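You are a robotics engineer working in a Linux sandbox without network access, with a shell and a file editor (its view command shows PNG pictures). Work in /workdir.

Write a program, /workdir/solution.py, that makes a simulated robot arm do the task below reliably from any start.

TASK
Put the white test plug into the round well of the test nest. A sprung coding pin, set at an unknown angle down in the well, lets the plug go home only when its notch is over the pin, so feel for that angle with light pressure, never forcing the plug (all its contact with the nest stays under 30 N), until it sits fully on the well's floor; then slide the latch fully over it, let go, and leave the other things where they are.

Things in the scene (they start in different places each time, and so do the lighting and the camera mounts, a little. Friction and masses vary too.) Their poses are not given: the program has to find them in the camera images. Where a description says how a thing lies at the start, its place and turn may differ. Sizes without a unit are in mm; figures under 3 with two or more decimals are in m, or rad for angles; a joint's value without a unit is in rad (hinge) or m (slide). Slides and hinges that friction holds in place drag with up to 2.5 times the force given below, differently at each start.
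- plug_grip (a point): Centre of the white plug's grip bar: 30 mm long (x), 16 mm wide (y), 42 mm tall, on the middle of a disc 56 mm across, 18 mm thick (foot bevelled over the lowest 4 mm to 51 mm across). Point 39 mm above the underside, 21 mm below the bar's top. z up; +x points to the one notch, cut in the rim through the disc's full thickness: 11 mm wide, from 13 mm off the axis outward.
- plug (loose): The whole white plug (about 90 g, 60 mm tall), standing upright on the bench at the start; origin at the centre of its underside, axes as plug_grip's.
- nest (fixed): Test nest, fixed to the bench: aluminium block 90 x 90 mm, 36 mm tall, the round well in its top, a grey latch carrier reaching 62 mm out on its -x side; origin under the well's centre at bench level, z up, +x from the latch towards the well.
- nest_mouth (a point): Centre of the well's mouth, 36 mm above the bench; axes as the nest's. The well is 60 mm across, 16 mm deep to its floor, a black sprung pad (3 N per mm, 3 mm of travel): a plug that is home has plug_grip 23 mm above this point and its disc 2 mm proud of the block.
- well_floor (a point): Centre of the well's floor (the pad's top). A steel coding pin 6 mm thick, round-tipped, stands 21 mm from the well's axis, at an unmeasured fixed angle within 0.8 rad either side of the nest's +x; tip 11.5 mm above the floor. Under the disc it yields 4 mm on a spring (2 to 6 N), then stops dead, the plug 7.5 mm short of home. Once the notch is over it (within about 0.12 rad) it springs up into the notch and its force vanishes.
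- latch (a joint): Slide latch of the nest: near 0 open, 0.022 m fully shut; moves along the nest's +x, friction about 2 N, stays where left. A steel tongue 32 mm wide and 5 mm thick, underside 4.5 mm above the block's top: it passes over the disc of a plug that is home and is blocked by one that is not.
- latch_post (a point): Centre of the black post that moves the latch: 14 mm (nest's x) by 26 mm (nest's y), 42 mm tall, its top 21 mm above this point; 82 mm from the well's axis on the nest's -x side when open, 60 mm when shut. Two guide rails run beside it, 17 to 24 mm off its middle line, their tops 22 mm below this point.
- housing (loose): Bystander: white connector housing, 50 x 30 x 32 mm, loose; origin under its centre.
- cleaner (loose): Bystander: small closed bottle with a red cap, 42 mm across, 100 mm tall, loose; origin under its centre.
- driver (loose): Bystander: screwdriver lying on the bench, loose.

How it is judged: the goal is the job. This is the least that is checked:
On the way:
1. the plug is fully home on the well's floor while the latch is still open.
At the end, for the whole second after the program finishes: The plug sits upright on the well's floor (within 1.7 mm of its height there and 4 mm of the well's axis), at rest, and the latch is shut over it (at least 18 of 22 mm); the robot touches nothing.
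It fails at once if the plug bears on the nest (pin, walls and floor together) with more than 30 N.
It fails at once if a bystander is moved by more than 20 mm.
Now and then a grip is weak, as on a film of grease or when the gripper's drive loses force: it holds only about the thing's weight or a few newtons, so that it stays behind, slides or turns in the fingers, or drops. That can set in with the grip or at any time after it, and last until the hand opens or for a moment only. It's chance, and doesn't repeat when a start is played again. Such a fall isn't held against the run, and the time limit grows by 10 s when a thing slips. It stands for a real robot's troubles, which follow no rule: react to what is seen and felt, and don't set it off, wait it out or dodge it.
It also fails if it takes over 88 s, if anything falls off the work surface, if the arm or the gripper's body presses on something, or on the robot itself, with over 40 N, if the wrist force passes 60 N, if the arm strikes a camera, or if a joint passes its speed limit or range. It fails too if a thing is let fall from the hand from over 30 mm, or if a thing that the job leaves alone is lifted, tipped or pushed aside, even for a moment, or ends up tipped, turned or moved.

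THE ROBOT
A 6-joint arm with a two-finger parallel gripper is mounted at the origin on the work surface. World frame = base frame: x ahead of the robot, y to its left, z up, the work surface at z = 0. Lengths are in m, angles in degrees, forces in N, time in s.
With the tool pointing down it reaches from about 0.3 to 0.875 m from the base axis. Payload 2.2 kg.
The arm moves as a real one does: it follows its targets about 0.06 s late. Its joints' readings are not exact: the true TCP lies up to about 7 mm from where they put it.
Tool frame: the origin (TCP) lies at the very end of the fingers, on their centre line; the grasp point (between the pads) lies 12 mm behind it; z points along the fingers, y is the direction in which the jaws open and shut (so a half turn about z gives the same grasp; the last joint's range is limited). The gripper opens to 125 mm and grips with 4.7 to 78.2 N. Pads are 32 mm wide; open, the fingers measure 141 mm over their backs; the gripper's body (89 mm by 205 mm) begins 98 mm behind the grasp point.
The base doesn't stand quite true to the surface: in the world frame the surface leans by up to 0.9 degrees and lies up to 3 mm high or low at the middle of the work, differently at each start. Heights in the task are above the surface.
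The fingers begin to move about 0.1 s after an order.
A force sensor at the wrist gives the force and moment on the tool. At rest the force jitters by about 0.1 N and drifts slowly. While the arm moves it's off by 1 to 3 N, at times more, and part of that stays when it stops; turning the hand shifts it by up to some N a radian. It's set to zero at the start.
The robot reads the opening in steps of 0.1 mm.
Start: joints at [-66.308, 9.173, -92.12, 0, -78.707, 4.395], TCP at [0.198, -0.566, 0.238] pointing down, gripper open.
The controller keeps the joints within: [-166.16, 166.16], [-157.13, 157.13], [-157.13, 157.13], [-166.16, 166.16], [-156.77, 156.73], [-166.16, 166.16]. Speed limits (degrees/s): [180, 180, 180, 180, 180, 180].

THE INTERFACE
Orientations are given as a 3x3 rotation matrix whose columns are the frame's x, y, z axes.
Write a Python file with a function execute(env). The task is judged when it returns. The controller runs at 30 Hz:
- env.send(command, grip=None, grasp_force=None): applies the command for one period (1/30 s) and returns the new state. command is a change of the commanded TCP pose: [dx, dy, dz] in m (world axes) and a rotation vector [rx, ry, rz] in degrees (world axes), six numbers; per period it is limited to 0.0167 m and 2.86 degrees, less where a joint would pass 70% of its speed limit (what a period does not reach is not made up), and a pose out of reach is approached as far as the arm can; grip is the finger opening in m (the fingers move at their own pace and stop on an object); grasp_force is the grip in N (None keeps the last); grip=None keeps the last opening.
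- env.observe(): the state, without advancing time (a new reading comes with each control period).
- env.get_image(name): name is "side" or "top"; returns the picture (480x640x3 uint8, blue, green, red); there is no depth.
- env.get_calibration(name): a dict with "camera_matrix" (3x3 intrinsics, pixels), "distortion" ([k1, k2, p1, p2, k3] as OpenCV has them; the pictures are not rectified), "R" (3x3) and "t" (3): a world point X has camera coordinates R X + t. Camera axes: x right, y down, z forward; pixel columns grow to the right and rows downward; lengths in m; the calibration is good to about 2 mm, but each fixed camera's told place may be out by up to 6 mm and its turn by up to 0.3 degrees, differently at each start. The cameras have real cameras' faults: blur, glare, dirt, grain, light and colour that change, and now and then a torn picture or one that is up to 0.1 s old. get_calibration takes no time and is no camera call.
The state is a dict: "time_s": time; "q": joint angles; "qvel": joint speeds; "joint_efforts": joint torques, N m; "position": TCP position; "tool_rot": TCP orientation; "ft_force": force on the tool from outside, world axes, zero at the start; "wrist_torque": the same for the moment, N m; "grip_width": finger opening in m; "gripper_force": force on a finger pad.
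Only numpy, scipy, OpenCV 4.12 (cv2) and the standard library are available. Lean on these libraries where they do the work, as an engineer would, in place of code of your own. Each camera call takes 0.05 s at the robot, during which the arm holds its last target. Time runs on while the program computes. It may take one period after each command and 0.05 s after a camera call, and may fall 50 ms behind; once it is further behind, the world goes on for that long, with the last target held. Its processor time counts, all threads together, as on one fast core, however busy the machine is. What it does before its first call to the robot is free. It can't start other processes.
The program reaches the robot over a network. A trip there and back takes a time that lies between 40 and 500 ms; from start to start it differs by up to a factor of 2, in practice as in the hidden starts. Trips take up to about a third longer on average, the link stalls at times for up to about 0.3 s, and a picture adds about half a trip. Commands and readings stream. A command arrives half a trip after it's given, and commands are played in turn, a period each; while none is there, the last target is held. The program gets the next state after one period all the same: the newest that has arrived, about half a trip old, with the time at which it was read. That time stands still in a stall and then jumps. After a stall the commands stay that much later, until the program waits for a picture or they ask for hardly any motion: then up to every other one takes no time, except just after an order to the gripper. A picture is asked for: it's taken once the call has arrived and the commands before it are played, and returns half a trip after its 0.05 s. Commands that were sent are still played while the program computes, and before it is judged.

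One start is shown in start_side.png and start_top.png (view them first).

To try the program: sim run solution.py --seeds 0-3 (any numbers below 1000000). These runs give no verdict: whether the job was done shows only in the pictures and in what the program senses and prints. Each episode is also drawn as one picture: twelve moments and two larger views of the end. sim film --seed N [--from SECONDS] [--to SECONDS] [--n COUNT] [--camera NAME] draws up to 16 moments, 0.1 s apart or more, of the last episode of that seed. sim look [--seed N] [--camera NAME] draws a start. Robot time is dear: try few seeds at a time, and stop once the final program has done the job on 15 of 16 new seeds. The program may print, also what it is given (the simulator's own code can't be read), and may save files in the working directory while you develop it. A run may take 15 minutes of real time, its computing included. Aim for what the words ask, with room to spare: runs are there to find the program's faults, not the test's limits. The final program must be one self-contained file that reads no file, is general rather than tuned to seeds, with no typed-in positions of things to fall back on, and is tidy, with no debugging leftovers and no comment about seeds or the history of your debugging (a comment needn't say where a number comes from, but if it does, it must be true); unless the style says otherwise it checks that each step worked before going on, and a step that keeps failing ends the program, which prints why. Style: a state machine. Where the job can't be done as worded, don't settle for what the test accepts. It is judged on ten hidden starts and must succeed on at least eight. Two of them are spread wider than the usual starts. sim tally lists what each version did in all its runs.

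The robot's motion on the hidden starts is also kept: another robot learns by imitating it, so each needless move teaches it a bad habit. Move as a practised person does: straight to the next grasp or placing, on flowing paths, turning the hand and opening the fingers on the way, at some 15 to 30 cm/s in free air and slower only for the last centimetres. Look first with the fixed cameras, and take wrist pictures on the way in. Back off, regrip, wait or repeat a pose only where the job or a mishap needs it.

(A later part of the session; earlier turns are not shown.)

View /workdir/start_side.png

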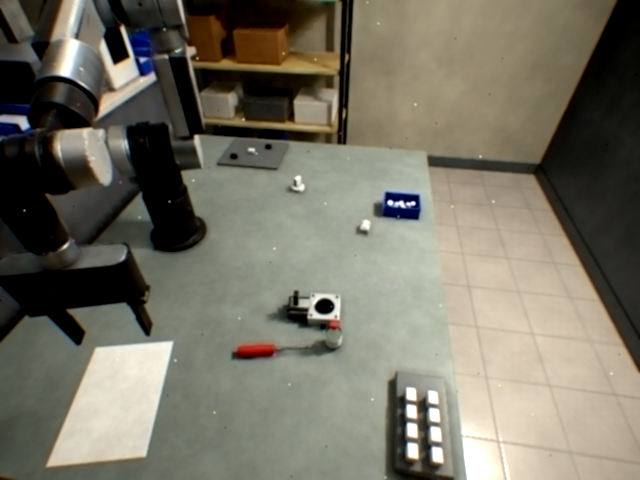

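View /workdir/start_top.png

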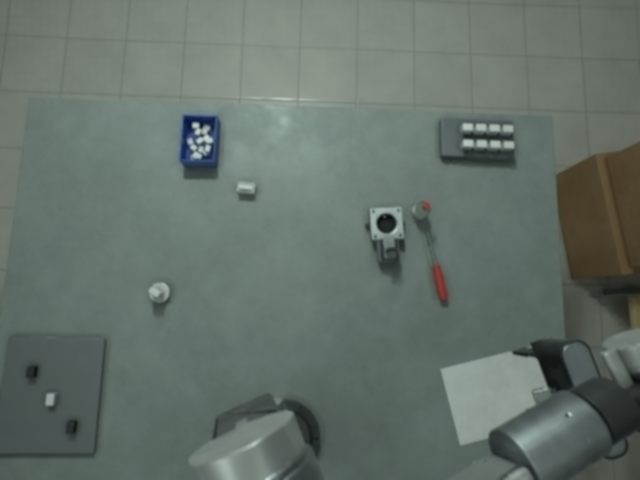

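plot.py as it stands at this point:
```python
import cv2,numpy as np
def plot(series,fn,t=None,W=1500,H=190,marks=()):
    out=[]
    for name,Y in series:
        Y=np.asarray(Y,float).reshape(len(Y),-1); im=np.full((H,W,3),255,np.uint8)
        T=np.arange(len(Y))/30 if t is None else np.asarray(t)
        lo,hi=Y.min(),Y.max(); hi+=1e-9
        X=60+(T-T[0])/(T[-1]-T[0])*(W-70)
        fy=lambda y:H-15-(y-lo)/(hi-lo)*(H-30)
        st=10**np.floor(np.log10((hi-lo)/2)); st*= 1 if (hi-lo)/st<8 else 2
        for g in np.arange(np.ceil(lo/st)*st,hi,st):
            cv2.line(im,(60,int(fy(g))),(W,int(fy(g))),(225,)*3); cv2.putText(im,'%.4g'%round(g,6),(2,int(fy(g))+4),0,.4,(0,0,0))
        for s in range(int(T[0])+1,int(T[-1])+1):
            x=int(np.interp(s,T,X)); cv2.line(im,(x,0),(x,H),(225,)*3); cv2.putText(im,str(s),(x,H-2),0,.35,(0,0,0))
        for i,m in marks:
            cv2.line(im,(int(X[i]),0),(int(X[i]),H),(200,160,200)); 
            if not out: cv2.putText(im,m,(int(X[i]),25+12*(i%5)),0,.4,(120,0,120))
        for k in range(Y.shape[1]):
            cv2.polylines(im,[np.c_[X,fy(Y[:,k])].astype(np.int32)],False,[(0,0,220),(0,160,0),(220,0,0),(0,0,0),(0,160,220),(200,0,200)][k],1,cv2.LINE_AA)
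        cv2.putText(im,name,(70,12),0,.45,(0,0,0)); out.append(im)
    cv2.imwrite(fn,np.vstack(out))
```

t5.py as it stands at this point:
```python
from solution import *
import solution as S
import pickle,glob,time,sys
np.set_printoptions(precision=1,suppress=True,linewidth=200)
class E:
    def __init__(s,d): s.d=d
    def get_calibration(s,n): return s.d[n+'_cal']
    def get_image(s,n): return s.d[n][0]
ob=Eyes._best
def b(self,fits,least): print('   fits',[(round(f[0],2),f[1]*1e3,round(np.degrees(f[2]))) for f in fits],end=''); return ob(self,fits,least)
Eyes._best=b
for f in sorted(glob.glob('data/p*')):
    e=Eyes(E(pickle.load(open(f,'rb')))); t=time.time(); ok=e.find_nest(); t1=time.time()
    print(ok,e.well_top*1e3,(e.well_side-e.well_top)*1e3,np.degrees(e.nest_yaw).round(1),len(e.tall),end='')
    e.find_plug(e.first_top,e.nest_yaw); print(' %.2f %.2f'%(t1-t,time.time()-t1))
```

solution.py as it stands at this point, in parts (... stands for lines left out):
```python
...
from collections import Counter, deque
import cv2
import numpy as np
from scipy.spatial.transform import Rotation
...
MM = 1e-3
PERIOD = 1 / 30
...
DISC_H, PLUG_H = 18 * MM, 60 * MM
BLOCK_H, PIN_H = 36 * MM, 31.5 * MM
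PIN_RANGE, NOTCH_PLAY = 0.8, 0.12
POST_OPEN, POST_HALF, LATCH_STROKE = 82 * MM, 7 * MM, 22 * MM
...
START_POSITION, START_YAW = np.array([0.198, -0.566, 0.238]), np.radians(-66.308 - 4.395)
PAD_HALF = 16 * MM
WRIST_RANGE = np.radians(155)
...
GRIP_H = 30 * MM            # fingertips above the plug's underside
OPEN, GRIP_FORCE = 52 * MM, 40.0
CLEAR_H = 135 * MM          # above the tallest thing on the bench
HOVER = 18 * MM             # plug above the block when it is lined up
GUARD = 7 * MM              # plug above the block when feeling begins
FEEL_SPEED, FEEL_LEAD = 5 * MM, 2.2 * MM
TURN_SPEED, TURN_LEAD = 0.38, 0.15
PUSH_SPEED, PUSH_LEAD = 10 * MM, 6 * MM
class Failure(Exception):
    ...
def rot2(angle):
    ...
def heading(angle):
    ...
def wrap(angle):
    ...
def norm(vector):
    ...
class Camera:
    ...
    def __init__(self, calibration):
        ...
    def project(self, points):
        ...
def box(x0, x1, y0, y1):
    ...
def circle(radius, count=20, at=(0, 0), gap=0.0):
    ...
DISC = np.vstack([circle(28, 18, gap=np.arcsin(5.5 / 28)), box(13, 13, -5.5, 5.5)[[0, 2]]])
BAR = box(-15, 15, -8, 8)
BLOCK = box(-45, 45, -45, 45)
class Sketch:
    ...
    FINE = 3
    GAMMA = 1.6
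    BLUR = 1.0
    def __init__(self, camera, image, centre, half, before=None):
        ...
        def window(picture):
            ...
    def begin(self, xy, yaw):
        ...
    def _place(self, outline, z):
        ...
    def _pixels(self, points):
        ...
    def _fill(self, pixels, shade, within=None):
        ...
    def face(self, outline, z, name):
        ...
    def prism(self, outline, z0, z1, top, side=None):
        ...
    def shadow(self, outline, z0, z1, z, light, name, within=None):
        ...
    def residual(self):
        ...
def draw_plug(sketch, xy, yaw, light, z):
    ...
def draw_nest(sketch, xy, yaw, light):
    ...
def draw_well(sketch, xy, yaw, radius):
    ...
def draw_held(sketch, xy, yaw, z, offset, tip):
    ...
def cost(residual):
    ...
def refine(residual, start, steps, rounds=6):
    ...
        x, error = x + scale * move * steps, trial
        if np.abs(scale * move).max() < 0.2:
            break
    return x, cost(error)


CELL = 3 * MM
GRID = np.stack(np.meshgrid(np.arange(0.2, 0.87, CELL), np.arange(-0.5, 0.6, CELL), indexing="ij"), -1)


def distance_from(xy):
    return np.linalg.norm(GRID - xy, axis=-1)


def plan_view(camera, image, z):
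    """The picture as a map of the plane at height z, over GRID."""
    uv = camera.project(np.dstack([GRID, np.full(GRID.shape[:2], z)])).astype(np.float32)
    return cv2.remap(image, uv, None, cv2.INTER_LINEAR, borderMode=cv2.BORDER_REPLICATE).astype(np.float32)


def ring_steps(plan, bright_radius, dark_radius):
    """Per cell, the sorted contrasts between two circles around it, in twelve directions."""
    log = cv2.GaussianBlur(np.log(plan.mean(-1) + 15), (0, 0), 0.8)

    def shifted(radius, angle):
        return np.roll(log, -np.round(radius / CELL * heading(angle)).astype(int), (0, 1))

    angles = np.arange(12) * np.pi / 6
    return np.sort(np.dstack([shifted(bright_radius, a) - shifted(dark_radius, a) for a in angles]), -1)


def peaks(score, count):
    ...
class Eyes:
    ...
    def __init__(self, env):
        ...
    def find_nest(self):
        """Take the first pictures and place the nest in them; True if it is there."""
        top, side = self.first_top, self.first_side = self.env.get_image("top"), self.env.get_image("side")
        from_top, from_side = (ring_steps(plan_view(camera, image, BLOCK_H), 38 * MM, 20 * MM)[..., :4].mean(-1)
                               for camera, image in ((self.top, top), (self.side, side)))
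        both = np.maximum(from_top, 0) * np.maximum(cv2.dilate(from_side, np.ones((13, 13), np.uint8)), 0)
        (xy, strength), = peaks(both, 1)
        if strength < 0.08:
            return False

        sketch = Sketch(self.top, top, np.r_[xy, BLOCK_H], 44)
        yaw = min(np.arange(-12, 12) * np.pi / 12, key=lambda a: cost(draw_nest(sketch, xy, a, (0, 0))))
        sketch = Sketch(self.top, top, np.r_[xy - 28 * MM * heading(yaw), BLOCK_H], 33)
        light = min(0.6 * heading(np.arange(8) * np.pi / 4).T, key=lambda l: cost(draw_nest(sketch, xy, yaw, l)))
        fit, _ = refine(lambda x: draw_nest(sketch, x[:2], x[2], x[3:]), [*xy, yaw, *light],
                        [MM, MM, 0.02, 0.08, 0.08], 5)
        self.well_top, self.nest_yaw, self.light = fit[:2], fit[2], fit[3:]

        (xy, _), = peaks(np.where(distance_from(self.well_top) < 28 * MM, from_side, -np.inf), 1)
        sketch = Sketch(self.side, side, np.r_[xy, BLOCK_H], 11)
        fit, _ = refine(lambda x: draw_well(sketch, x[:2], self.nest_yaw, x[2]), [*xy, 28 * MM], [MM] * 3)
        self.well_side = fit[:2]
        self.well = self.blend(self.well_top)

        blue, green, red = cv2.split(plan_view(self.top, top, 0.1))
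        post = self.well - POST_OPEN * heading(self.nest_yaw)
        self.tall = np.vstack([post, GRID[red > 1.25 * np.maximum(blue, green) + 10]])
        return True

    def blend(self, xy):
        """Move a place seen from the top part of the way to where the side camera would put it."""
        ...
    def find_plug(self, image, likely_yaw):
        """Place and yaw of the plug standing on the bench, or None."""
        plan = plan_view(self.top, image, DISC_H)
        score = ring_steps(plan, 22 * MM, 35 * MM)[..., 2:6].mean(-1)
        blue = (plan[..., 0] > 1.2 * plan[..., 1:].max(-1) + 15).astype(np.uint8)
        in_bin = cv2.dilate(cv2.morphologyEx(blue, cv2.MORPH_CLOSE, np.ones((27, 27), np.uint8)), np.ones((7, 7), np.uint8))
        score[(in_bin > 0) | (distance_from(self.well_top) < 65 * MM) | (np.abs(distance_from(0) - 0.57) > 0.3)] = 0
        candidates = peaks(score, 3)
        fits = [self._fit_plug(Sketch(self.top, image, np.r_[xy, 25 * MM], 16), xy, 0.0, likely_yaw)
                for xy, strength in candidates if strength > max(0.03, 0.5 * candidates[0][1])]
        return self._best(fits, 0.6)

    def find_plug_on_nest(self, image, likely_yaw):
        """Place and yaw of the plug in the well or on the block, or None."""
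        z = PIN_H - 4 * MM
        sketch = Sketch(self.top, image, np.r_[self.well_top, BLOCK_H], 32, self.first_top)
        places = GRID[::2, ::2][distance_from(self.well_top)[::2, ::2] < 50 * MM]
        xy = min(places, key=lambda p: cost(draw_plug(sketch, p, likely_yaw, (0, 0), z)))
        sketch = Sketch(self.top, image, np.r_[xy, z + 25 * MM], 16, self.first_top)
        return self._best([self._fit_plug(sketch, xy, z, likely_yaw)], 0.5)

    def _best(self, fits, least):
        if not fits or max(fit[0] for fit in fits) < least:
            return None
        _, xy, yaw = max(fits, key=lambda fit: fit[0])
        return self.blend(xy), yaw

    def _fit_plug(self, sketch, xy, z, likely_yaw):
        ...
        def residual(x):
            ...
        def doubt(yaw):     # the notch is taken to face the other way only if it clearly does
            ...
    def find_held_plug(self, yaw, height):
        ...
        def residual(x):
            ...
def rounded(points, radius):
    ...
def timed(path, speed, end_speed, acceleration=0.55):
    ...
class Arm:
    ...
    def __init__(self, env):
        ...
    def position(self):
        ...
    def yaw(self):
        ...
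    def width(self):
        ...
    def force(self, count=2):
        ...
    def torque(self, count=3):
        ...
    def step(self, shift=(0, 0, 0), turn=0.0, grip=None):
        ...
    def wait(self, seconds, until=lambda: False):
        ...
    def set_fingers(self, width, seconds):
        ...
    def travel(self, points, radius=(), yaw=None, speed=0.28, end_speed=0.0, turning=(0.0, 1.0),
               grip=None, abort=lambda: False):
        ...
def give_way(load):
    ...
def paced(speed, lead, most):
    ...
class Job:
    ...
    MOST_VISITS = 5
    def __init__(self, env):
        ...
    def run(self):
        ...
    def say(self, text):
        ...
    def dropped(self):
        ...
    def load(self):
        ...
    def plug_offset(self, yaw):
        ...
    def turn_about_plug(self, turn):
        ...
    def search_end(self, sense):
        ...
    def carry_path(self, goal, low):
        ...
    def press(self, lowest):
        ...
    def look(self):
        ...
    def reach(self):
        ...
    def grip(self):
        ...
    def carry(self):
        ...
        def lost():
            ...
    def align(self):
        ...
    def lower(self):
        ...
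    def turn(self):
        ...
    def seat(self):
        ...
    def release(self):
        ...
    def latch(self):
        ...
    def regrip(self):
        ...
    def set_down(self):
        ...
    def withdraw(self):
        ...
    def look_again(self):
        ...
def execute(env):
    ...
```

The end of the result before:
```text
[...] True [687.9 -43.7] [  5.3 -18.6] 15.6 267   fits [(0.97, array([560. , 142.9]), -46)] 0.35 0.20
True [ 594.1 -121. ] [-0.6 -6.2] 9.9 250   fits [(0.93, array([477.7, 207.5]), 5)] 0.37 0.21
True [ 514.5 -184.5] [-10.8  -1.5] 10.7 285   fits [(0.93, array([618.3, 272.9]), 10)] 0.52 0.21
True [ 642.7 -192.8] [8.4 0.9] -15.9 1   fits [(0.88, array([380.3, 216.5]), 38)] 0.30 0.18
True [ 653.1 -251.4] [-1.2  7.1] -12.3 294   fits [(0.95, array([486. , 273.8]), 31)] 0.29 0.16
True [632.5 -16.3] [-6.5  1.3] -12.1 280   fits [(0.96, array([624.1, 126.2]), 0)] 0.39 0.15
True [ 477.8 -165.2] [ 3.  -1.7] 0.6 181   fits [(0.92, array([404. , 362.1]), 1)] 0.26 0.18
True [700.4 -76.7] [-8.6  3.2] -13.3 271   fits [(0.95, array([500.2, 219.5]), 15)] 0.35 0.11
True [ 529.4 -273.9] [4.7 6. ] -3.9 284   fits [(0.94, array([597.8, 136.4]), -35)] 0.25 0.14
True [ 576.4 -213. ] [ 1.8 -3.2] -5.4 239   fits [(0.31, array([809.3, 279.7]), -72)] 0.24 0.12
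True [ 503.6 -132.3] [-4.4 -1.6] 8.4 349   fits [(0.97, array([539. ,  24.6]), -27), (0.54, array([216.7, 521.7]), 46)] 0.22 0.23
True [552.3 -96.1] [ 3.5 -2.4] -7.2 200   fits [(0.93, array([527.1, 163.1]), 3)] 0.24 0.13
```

```bash
cd /workdir; python - <<'E'
s=open('solution.py').read()
i=s.index("        blue = (plan[..., 0] > 1.2"); j=s.index("    def find_plug_on_nest")
s=s[:i]+'''        blue = cv2.morphologyEx(coloured(plan, 0).astype(np.uint8), cv2.MORPH_CLOSE, np.ones((27, 27), np.uint8))
        score[(blue > 0) | (distance_from(self.well_top) < 65 * MM) | (np.abs(distance_from(0) - 0.565) > 0.285)] = 0
        fits = []
        for xy, _ in peaks(score, 5):
            fits.append(self._fit_plug(Sketch(self.top, image, np.r_[xy, 25 * MM], 16), xy, 0.0, likely_yaw))
            if fits[-1][0] > 0.88:
                break
        return self._best(fits, 0.7)

'''+s[j:]
s=s.replace('''        blue, green, red = cv2.split(plan_view(self.top, top, 0.1))
''','')
s=s.replace('''        self.tall = np.vstack([post, GRID[red > 1.25 * np.maximum(blue, green) + 10]])''','''        self.tall = np.vstack([post, GRID[coloured(plan_view(self.top, top, 0.1), 2)]])     # the bottle's cap is red''')
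s=s.replace('''def ring_steps(''','''def coloured(plan, channel):
    """Where one of blue, green and red stands out, compared with the bench's own colour."""
    shares = (plan + 10) / (np.median(plan[::4, ::4], axis=(0, 1)) + 10)
    return shares[..., channel] > 1.15 * np.delete(shares, channel, -1).max(-1)


def ring_steps(''')
s=s.replace("if not fits or max(","if max(")
s=s.replace("np.arange(0.2, 0.87, CELL), np.arange(-0.5, 0.6, CELL)","np.arange(0.2, 0.89, CELL), np.arange(-0.5, 0.6, CELL)")
s=s.replace('''    log = cv2.GaussianBlur(np.log(plan.mean(-1) + 15), (0, 0), 0.8)

    def shifted(radius, angle):
        return np.roll(log, -np.round(radius / CELL * heading(angle)).astype(int), (0, 1))
''','''    rows, columns, margin = *plan.shape[:2], 14
    log = np.pad(cv2.GaussianBlur(np.log(plan.mean(-1) + 15), (0, 0), 0.8), margin, mode="edge")

    def shifted(radius, angle):
        i, j = margin + np.round(radius / CELL * heading(angle)).astype(int)
        return log[i:i + rows, j:j + columns]
''')
open('solution.py','w').write(s)
E
OMP_NUM_THREADS=1 python t5.py
cat > t6.py <<'E'
exec(open('t5.py').read().split("for f in sorted")[0])
cal=pickle.load(open(sorted(glob.glob('data/p*'))[0],'rb'))['top_cal']
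tiles=[]
for sd in range(2,42):
    im=cv2.imread(f'looks/top_{sd}.png')
    e=Eyes(E(dict(top=[im],side=[im],top_cal=cal,side_cal=cal))); ok=e.find_nest()
    print(sd,ok,e.well_top*1e3,np.degrees(e.nest_yaw).round(1),len(e.tall),end='')
    xy,yaw=e.find_plug(im,e.nest_yaw); print()
    u,v=np.round(e.top.project(np.r_[xy,.02])).astype(int)
    t=cv2.resize(cv2.normalize(im[v-16:v+17,u-16:u+17],None,0,255,cv2.NORM_MINMAX),None,fx=6,fy=6,interpolation=cv2.INTER_CUBIC)
    f=lambda o,z:((e.top.project(np.c_[o@rot2(yaw).T+xy,np.full(len(o),z)])-[u-16,v-16]+.5)*6).astype(np.int32)
    cv2.polylines(t,[f(DISC,.018),f(BAR,.06)],True,(0,0,255)); tiles.append(t)
cv2.imwrite('v.png',np.vstack([np.hstack(tiles[i*8:i*8+8]) for i in range(5)]))
E
OMP_NUM_THREADS=1 python t6.py
```

View /workdir/v.png

```text
True [ 506.3 -105.3] [-6.7  1. ] -16.8 500   fits [(0.96, array([567.3, 281.1]), 21)] 0.51 0.26
True [687.9 -43.7] [  5.3 -18.6] 15.6 505   fits [(0.97, array([560. , 142.9]), -46)] 0.40 0.23
True [ 594.1 -121. ] [-0.6 -6.2] 9.9 467   fits [(0.93, array([477.7, 207.5]), 5)] 0.43 0.24
True [ 514.5 -184.5] [-10.8  -1.5] 10.7 461   fits [(0.93, array([618.3, 272.9]), 10)] 0.50 0.16
True [ 642.7 -192.8] [8.4 0.9] -15.9 311   fits [(0.88, array([380.3, 216.5]), 38), (0.23, array([ 569.8, -421.9]), 56), (0.66, array([756.7, 106.6]), -13), (0.22, array([722.9, 152.9]), 26), (0.66, array([698.1, 103.3]), -95)] 0.25 0.52
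True [ 653.1 -251.4] [-1.2  7.1] -12.3 500   fits [(0.95, array([486. , 273.8]), 31)] 0.26 0.12
True [632.5 -16.3] [-6.5  1.3] -12.1 436   fits [(0.96, array([624.1, 126.2]), 0)] 0.34 0.12
True [ 477.8 -165.2] [ 3.  -1.7] 0.6 461   fits [(0.92, array([404. , 362.1]), 1)] 0.23 0.14
True [700.4 -76.7] [-8.6  3.2] -13.3 453   fits [(0.95, array([500.2, 219.5]), 15)] 0.41 0.14
True [ 529.4 -273.9] [4.7 6. ] -3.9 463   fits [(0.94, array([597.8, 136.4]), -35)] 0.29 0.15
True [ 576.4 -213. ] [ 1.8 -3.2] -5.4 468   fits [(0.92, array([488.7, 193.1]), -7)] 0.30 0.14
True [ 503.6 -132.3] [-4.4 -1.6] 8.4 562   fits [(0.97, array([539. ,  24.6]), -27)] 0.26 0.14
True [552.3 -96.1] [ 3.5 -2.4] -7.2 462   fits [(0.93, array([527.1, 163.1]), 3)] 0.29 0.14
2 True [ 471.1 -221. ] -13.9 466   fits [(0.94, array([471.9, 184.2]), 5)]
3 True [ 501.3 -159.3] 1.0 478   fits [(0.93, array([426.9, 171.8]), -20)]
4 True [ 538.8 -136.1] -16.1 472   fits [(0.95, array([555.5, 236. ]), 9)]
5 True [ 659.5 -198.9] -6.2 498   fits [(0.95, array([601.7, 221.7]), 15)]
6 True [558.7 -56. ] -6.2 465   fits [(0.9, array([518.7, 196.3]), -15)]
7 True [595.7 -93.5] -11.3 492   fits [(0.96, array([450.8, 320.3]), 12)]
8 True [ 595.3 -115. ] 7.6 462   fits [(0.93, array([491.1, 216.4]), 5)]
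9 True [ 509.7 -190.8] 11.4 450   fits [(0.91, array([604.2, 260.7]), 14)]
10 True [ 670.2 -249.3] -13.8 466   fits [(0.93, array([522.9, 272.4]), 29)]
11 True [ 647.  -211.9] -16.8 274   fits [(0.88, array([390.2, 189. ]), 39), (0.53, array([ 665.1, -436.7]), -16), (0.25, array([692.6,  58.9]), 23), (0.18, array([725.3, 128.1]), 28), (-0.01, array([455.5, 193.9]), -45)]
12 True [636.4 -21.8] -12.0 423   fits [(0.95, array([630.1, 120.4]), 3)]
13 True [549.8 -69.7] -8.1 489   fits [(0.92, array([559.7, 227.8]), 33)]
14 True [727.2 -89.6] 11.0 447   fits [(0.94, array([664.7, 145.3]), -15)]
15 True [551.5 -60.3] -16.5 430   fits [(0.95, array([580.6,  90.9]), 44)]
16 True [ 596.4 -256.8] -5.3 459   fits [(0.93, array([612.3, 199.3]), 20)]
17 True [ 624.  -264.1] -5.5 423   fits [(0.94, array([491.6, 121. ]), -45)]
18 True [ 606.5 -140.9] -16.1 455   fits [(0.94, array([534.9, 197.1]), -15)]
19 True [604.3 -48.4] -15.7 437   fits [(0.94, array([539.8, 313. ]), 28)]
20 True [ 493.9 -153.2] 0.5 429   fits [(0.84, array([425., 373.]), 0), (0.75, array([733.4,  86.1]), 68), (0.39, array([382.2, 332.8]), -39), (0.36, array([416.5, 216.3]), 90), (0.48, array([375.8, 160.3]), 76)]
21 True [ 661.1 -172.1] -13.5 447   fits [(0.96, array([516.3, 139.4]), 1)]
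22 True [ 592.7 -170.3] 5.5 446   fits [(0.96, array([649.1, 231.6]), 16)]
23 True [717.8 -86. ] -15.1 415   fits [(0.92, array([529.4, 209.8]), 15)]
24 True [522.7 -73.2] -1.1 511   fits [(0.95, array([621.7,  12.9]), 15)]
25 True [ 560.3 -276.7] -3.5 444   fits [(0.93, array([621.7, 127.3]), -32)]
26 True [ 574.8 -203.3] 5.4 464   fits [(0.94, array([484.4, 163. ]), -27)]
27 True [ 600.1 -210. ] -8.1 486   fits [(0.95, array([569.9, 243.2]), 18)]
28 True [689.   15.8] -17.0 473   fits [(0.92, array([511.4, 344.7]), 32)]
29 True [ 497.  -179.2] -7.4 523   fits [(0.95, array([520.6, 182.2]), -28)]
30 True [ 513.6 -218.1] 4.3 473   fits [(0.96, array([567.2, 241.1]), 7)]
31 True [ 641.4 -100.2] -2.2 439   fits [(0.94, array([463.5,  75.2]), -18)]
32 True [ 603.7 -225.3] -4.4 461   fits [(0.92, array([510.9, 178.2]), -6)]
33 True [680.2 -63.7] -10.7 492   fits [(0.97, array([515.8, 128.3]), 9)]
34 True [ 583.4 -103.8] 3.7 446   fits [(0.93, array([659.9, 257.6]), 11)]
35 True [ 627.7 -181.2] 16.0 454   fits [(0.95, array([609.9, 355.7]), 26)]
36 True [ 514.7 -101.2] -3.8 473   fits [(0.95, array([507.6, 248.3]), -38)]
37 True [ 496.  -160.2] 9.0 560   fits [(0.97, array([530.5,  -3.1]), -29)]
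38 True [ 550.5 -120.1] 2.6 444   fits [(0.92, array([599.1, 216.6]), 1)]
39 True [558.3 -93.5] -7.1 438   fits [(0.91, array([533.6, 160.4]), 0)]
40 True [ 569.3 -116.7] -14.5 497   fits [(0.94, array([446.7, 178. ]), 14)]
41 True [595.4 -40.3] 10.9 412   fits [(0.97, array([627.8, 143.4]), -12)]
```

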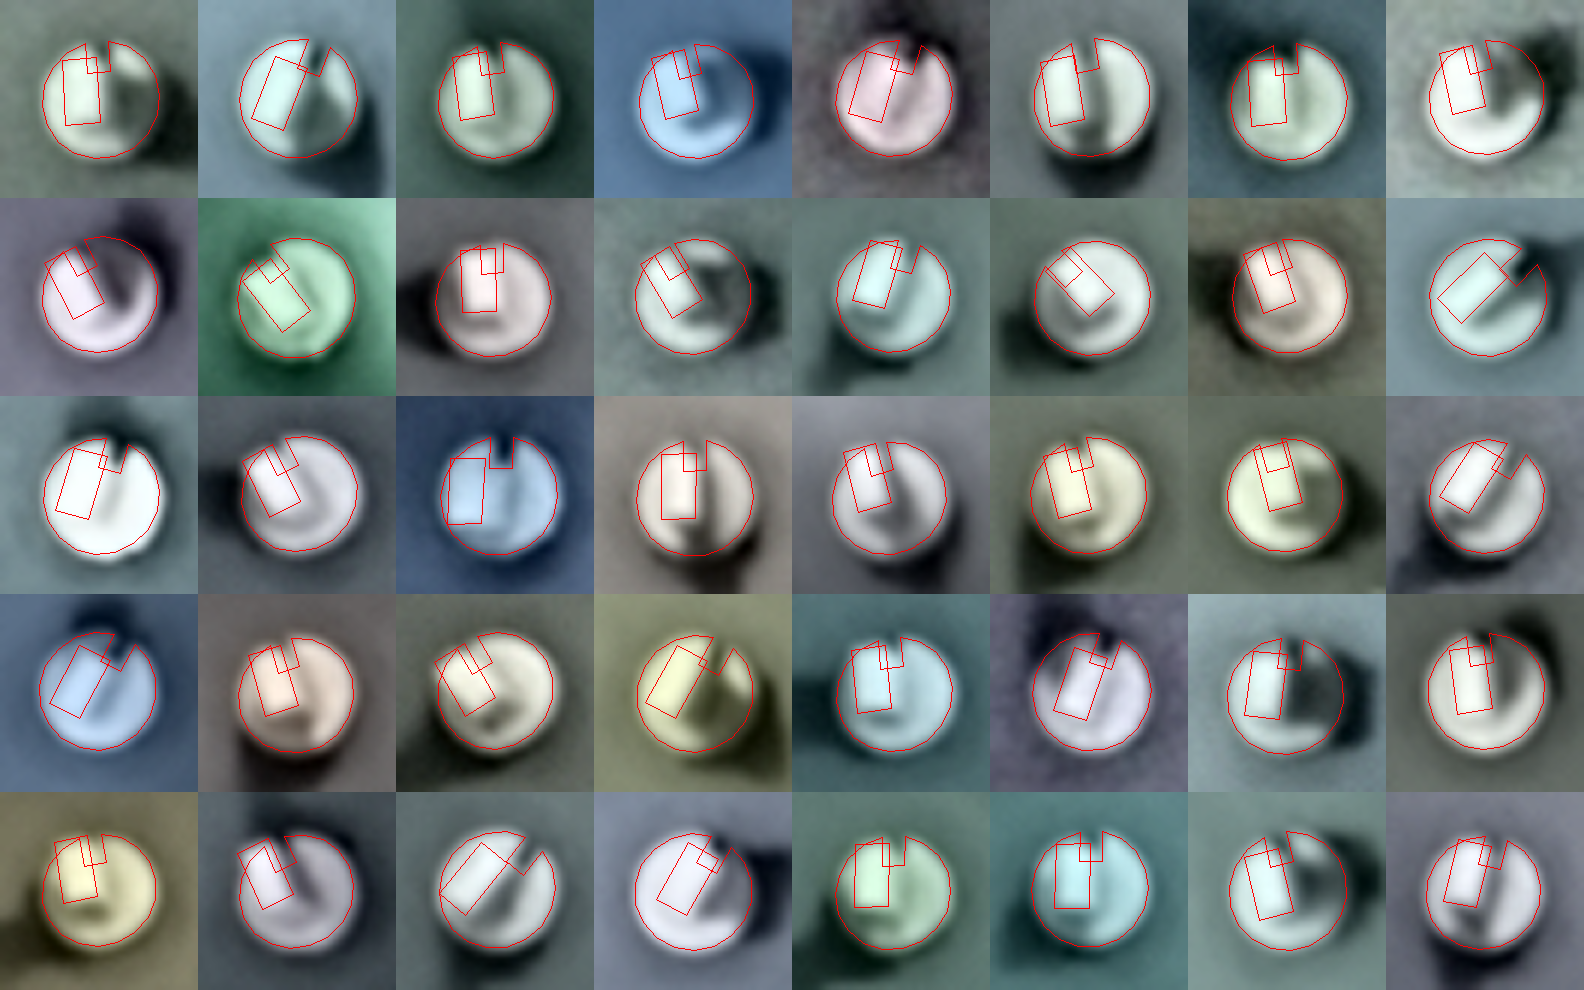

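```bash
cd /workdir; cat > dev.sh <<'E'
cat solution.py harness.txt $2 > dev.py; sim run dev.py --seeds $1
E
cat > pr.py <<'E'
import pickle,glob,sys
from plot import *
d=pickle.load(open(sorted(glob.glob('data/r*'))[int(sys.argv[1])],'rb'));L=d['L']
if len(sys.argv)>3:
    i0=[i for i,l in enumerate(L) if l['tag']==sys.argv[3]][0]; L=L[i0:]
g=lambda k:np.array([l[k] for l in L])
mk=[(i,L[i]['tag']) for i in range(1,len(L)) if L[i]['tag']!=L[i-1]['tag']]
yaw=np.array([np.arctan2(l['tool_rot'][1,0],l['tool_rot'][0,0]) for l in L])
w=d['eyes']['well']
plot([('pos-cmd mm',np.clip((g('position')-g('cp'))*1e3,-6,6)),('xy-well',np.clip((np.c_[g('position')[:,:2],g('cp')[:,:2]]-np.r_[w,w])*1e3,-12,12)),('z',np.clip(np.c_[g('position')[:,2],g('cp')[:,2]]*1e3,25,90)),('F',g('ft_force')),('M',g('wrist_torque')),('yaw',np.c_[yaw,g('cy')]),('w,gf,dt',np.c_[np.minimum(60,g('grip_width')*1e3),g('gripper_force'),100*np.clip(np.diff(g('time_s'),prepend=0),0,.5)])],sys.argv[2],marks=mk)
E
sh dev.sh 2; sh dev.sh 9; python pr.py -2 v0.png grip; python pr.py -1 v1.png grip
```

View /workdir/v0.png

View /workdir/v1.png

```text
seed 2: ran (29.41 s, 0.64 s of it while the program computed)
  peaks (forces smoothed over 0.04 s; joint_speed as a share of its limit): {'wrist_N': 18.48, 'joint_speed': 0.32}
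  printed:
    [look 0.0] [reach 0.0] [grip 4.7] [carry 5.2] [align 7.9]   8.5 s  plug [-1.6 -4.6] mm off the well, -11.9 mm off the fingers' middle
    [lower 8.8]  12.7 s  hard contact 9.0 mm below the mouth
    [align 13.1]  13.7 s  plug [-1.7 -6.1] mm off the well, -15.4 mm off the fingers' middle
    [lower 14.1]  17.3 s  firm contact 8.1 mm below the mouth
    [turn 17.3]  19.2 s  the pin gave way at 0.37 rad
    [seat 19.4]  21.9 s  firm contact 9.5 mm below the pin's tip
    [release 21.9] [latch 23.9]  27.1 s  the latch stopped -0.7 mm from where it should, after 19.9 mm
     27.9 s  done: the plug is home and the latch is shut
seed 2 drawn, picture: /workdir/pics/film_16_2.png
1 run
seed 9: ran (56.4 s, 1.2 s of it while the program computed)
  peaks (forces smoothed over 0.04 s; joint_speed as a share of its limit): {'wrist_N': 15.37, 'joint_speed': 0.34}
  printed:
    [look 0.0] [reach 0.0] [grip 5.4] [carry 5.9] [align 8.9]   9.6 s  plug [ 3.4 13.8] mm off the well, 5.5 mm off the fingers' middle
    [lower 10.1]  11.3 s  hard contact -4.9 mm below the mouth
    [align 11.7]  12.4 s  plug [-4.   0.3] mm off the well, -3.5 mm off the fingers' middle
    [lower 12.8]  14.3 s  hard contact 0.5 mm below the mouth
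    [align 14.7]  15.3 s  plug [  1.5 -19.9] mm off the well, -6.6 mm off the fingers' middle
    [lower 16.0]  19.6 s  firm contact 8.4 mm below the mouth
    [turn 19.6]  21.1 s  the pin gave way at 0.53 rad
    [seat 21.3]  25.3 s  hard contact 11.3 mm below the pin's tip
    [regrip 25.3] [grip 25.8] [set_down 26.3] [grip 33.2] [carry 33.8] [align 36.8]  37.4 s  plug [ 1.3 -3.5] mm off the well, -4.7 mm off the fingers' middle
    [lower 37.6]  44.1 s  sprung contact 15.6 mm below the mouth
    [turn 44.1]  46.0 s  the pin gave way at 0.36 rad
    [seat 46.2]  48.8 s  firm contact 12.4 mm below the pin's tip
    [release 48.8] [latch 50.7]  54.1 s  the latch stopped -0.4 mm from where it should, after 19.3 mm
     54.9 s  done: the plug is home and the latch is shut
seed 9 drawn, picture: /workdir/pics/film_17_9.png
1 run
```

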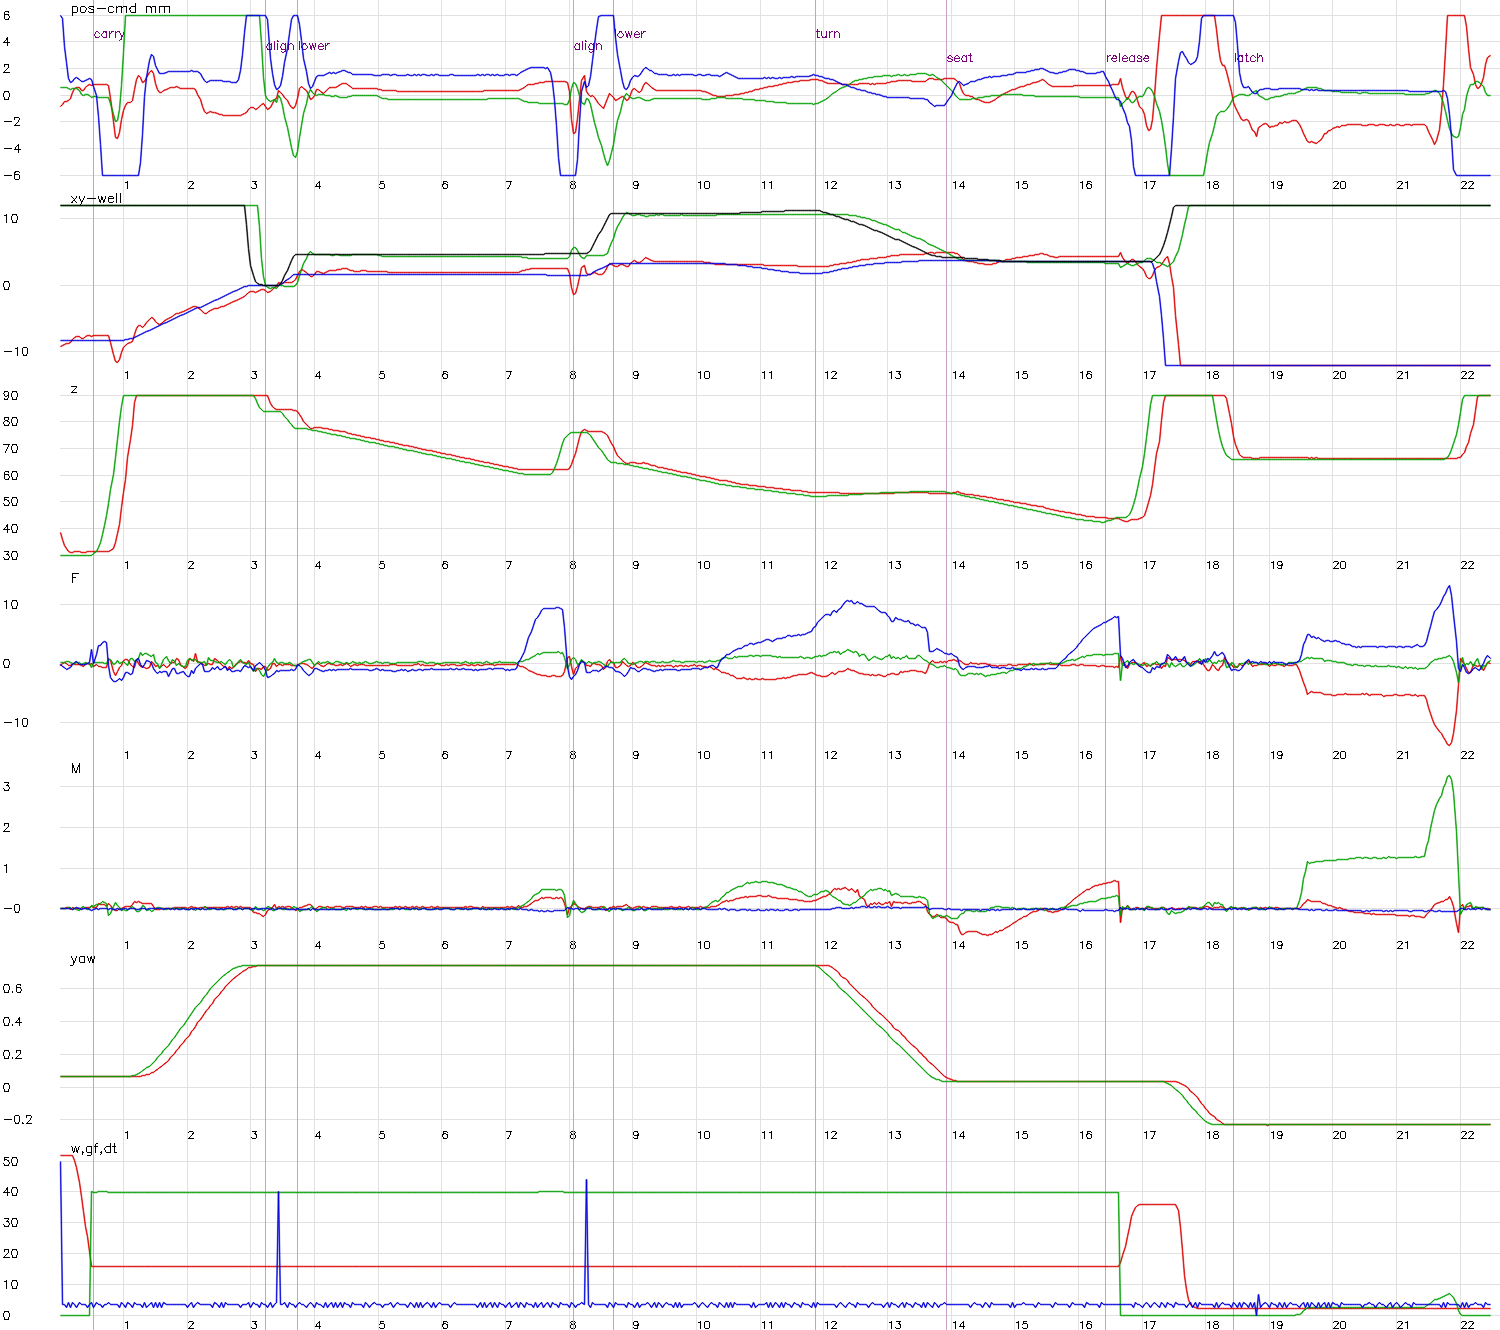

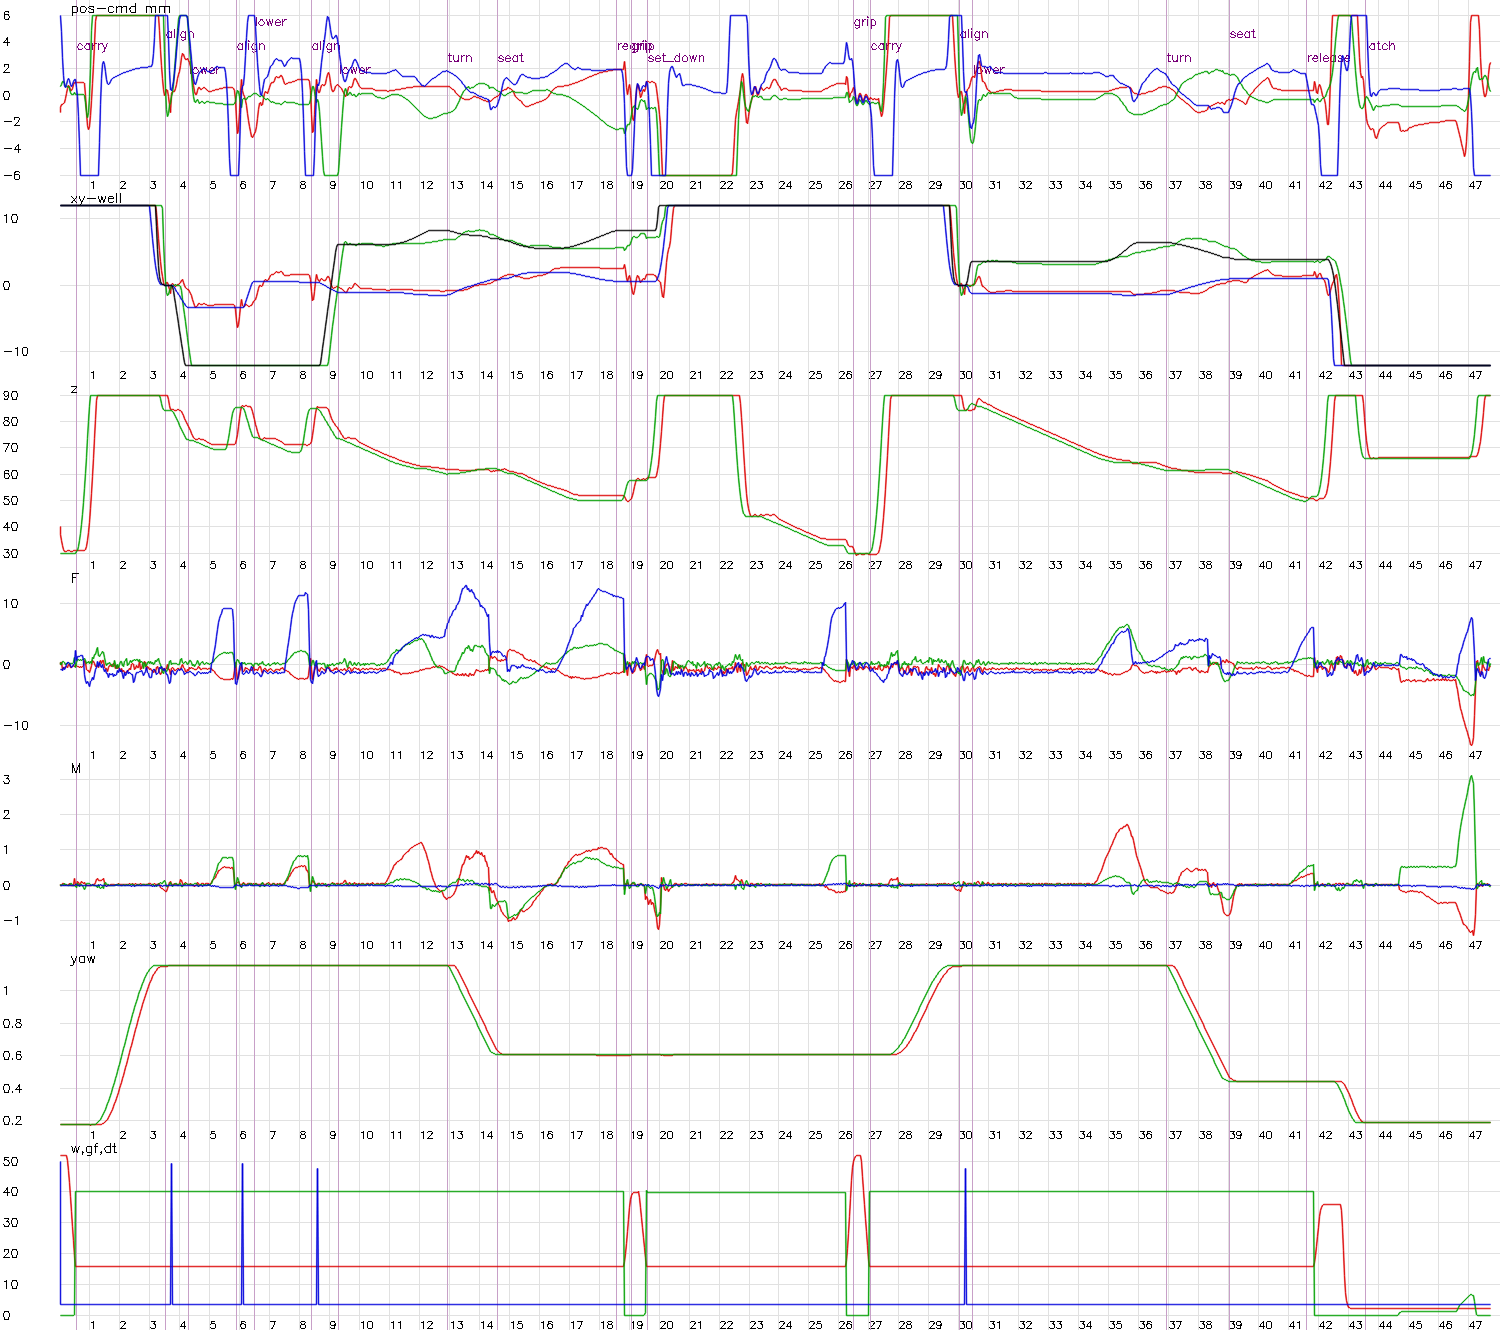

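```bash
cd /workdir; cat > t7.py <<'E'
from solution import *
import solution as S
import pickle,glob,time,sys
np.set_printoptions(precision=1,suppress=True,linewidth=200)
class E:
    def __init__(s,d): s.d=d; s.im={'top':d['P'][0]['im'],'side':d['P'][1]['im']}
    def get_calibration(s,n): return s.d['cal'][n]
    def get_image(s,n): return s.im[n]
tiles=[]
for f in sorted(glob.glob('data/r*'))[int(sys.argv[1]):]:
    d=pickle.load(open(f,'rb')); env=E(d); e=Eyes(env); e.find_nest()
    for p in d['P']:
        if p['tag']!='align': continue
        env.im['side']=p['im']; h=p['cp'][2]-p['mouth']
        miss,off,tip=e.find_held_plug(p['cy'],h); print(miss*1e3,round(off*1e3,1),round(tip*1e3,1))
        z=BLOCK_H+h
        sk=Sketch(e.side,p['im'],np.r_[e.well_side,z+22*MM],19,e.first_side)
        r=draw_held(sk,e.well_side+miss,p['cy'],z,off,tip)
        a=(sk.level*275-20).reshape(sk.size,-1); b=Sketch(e.side,e.first_side,np.r_[e.well_side,z+22*MM],19).level.reshape(sk.size,-1)*275-20
        up=lambda x:cv2.resize(np.clip(x,0,255).astype(np.uint8),(273,273),interpolation=cv2.INTER_CUBIC)
        tiles.append(np.hstack([up(b),up(a),up(a-r.reshape(a.shape))]))
tiles+=[tiles[0]*0]*(len(tiles)%2)
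cv2.imwrite('v.png',np.vstack([np.hstack(tiles[i:i+2]) for i in range(0,len(tiles),2)]))
E
OMP_NUM_THREADS=1 python t7.py 0
```

View /workdir/v.png

```text
[-0.7 -7.7] -11.9 39.5
[-1.7 -6.1] -15.4 35.5
[ 2.4 17.1] 5.5 32.0
[ -0.9 -19.4] -3.5 52.3
[  1.5 -19.9] -6.6 47.9
[  4.5 -15.1] -4.7 48.8
```

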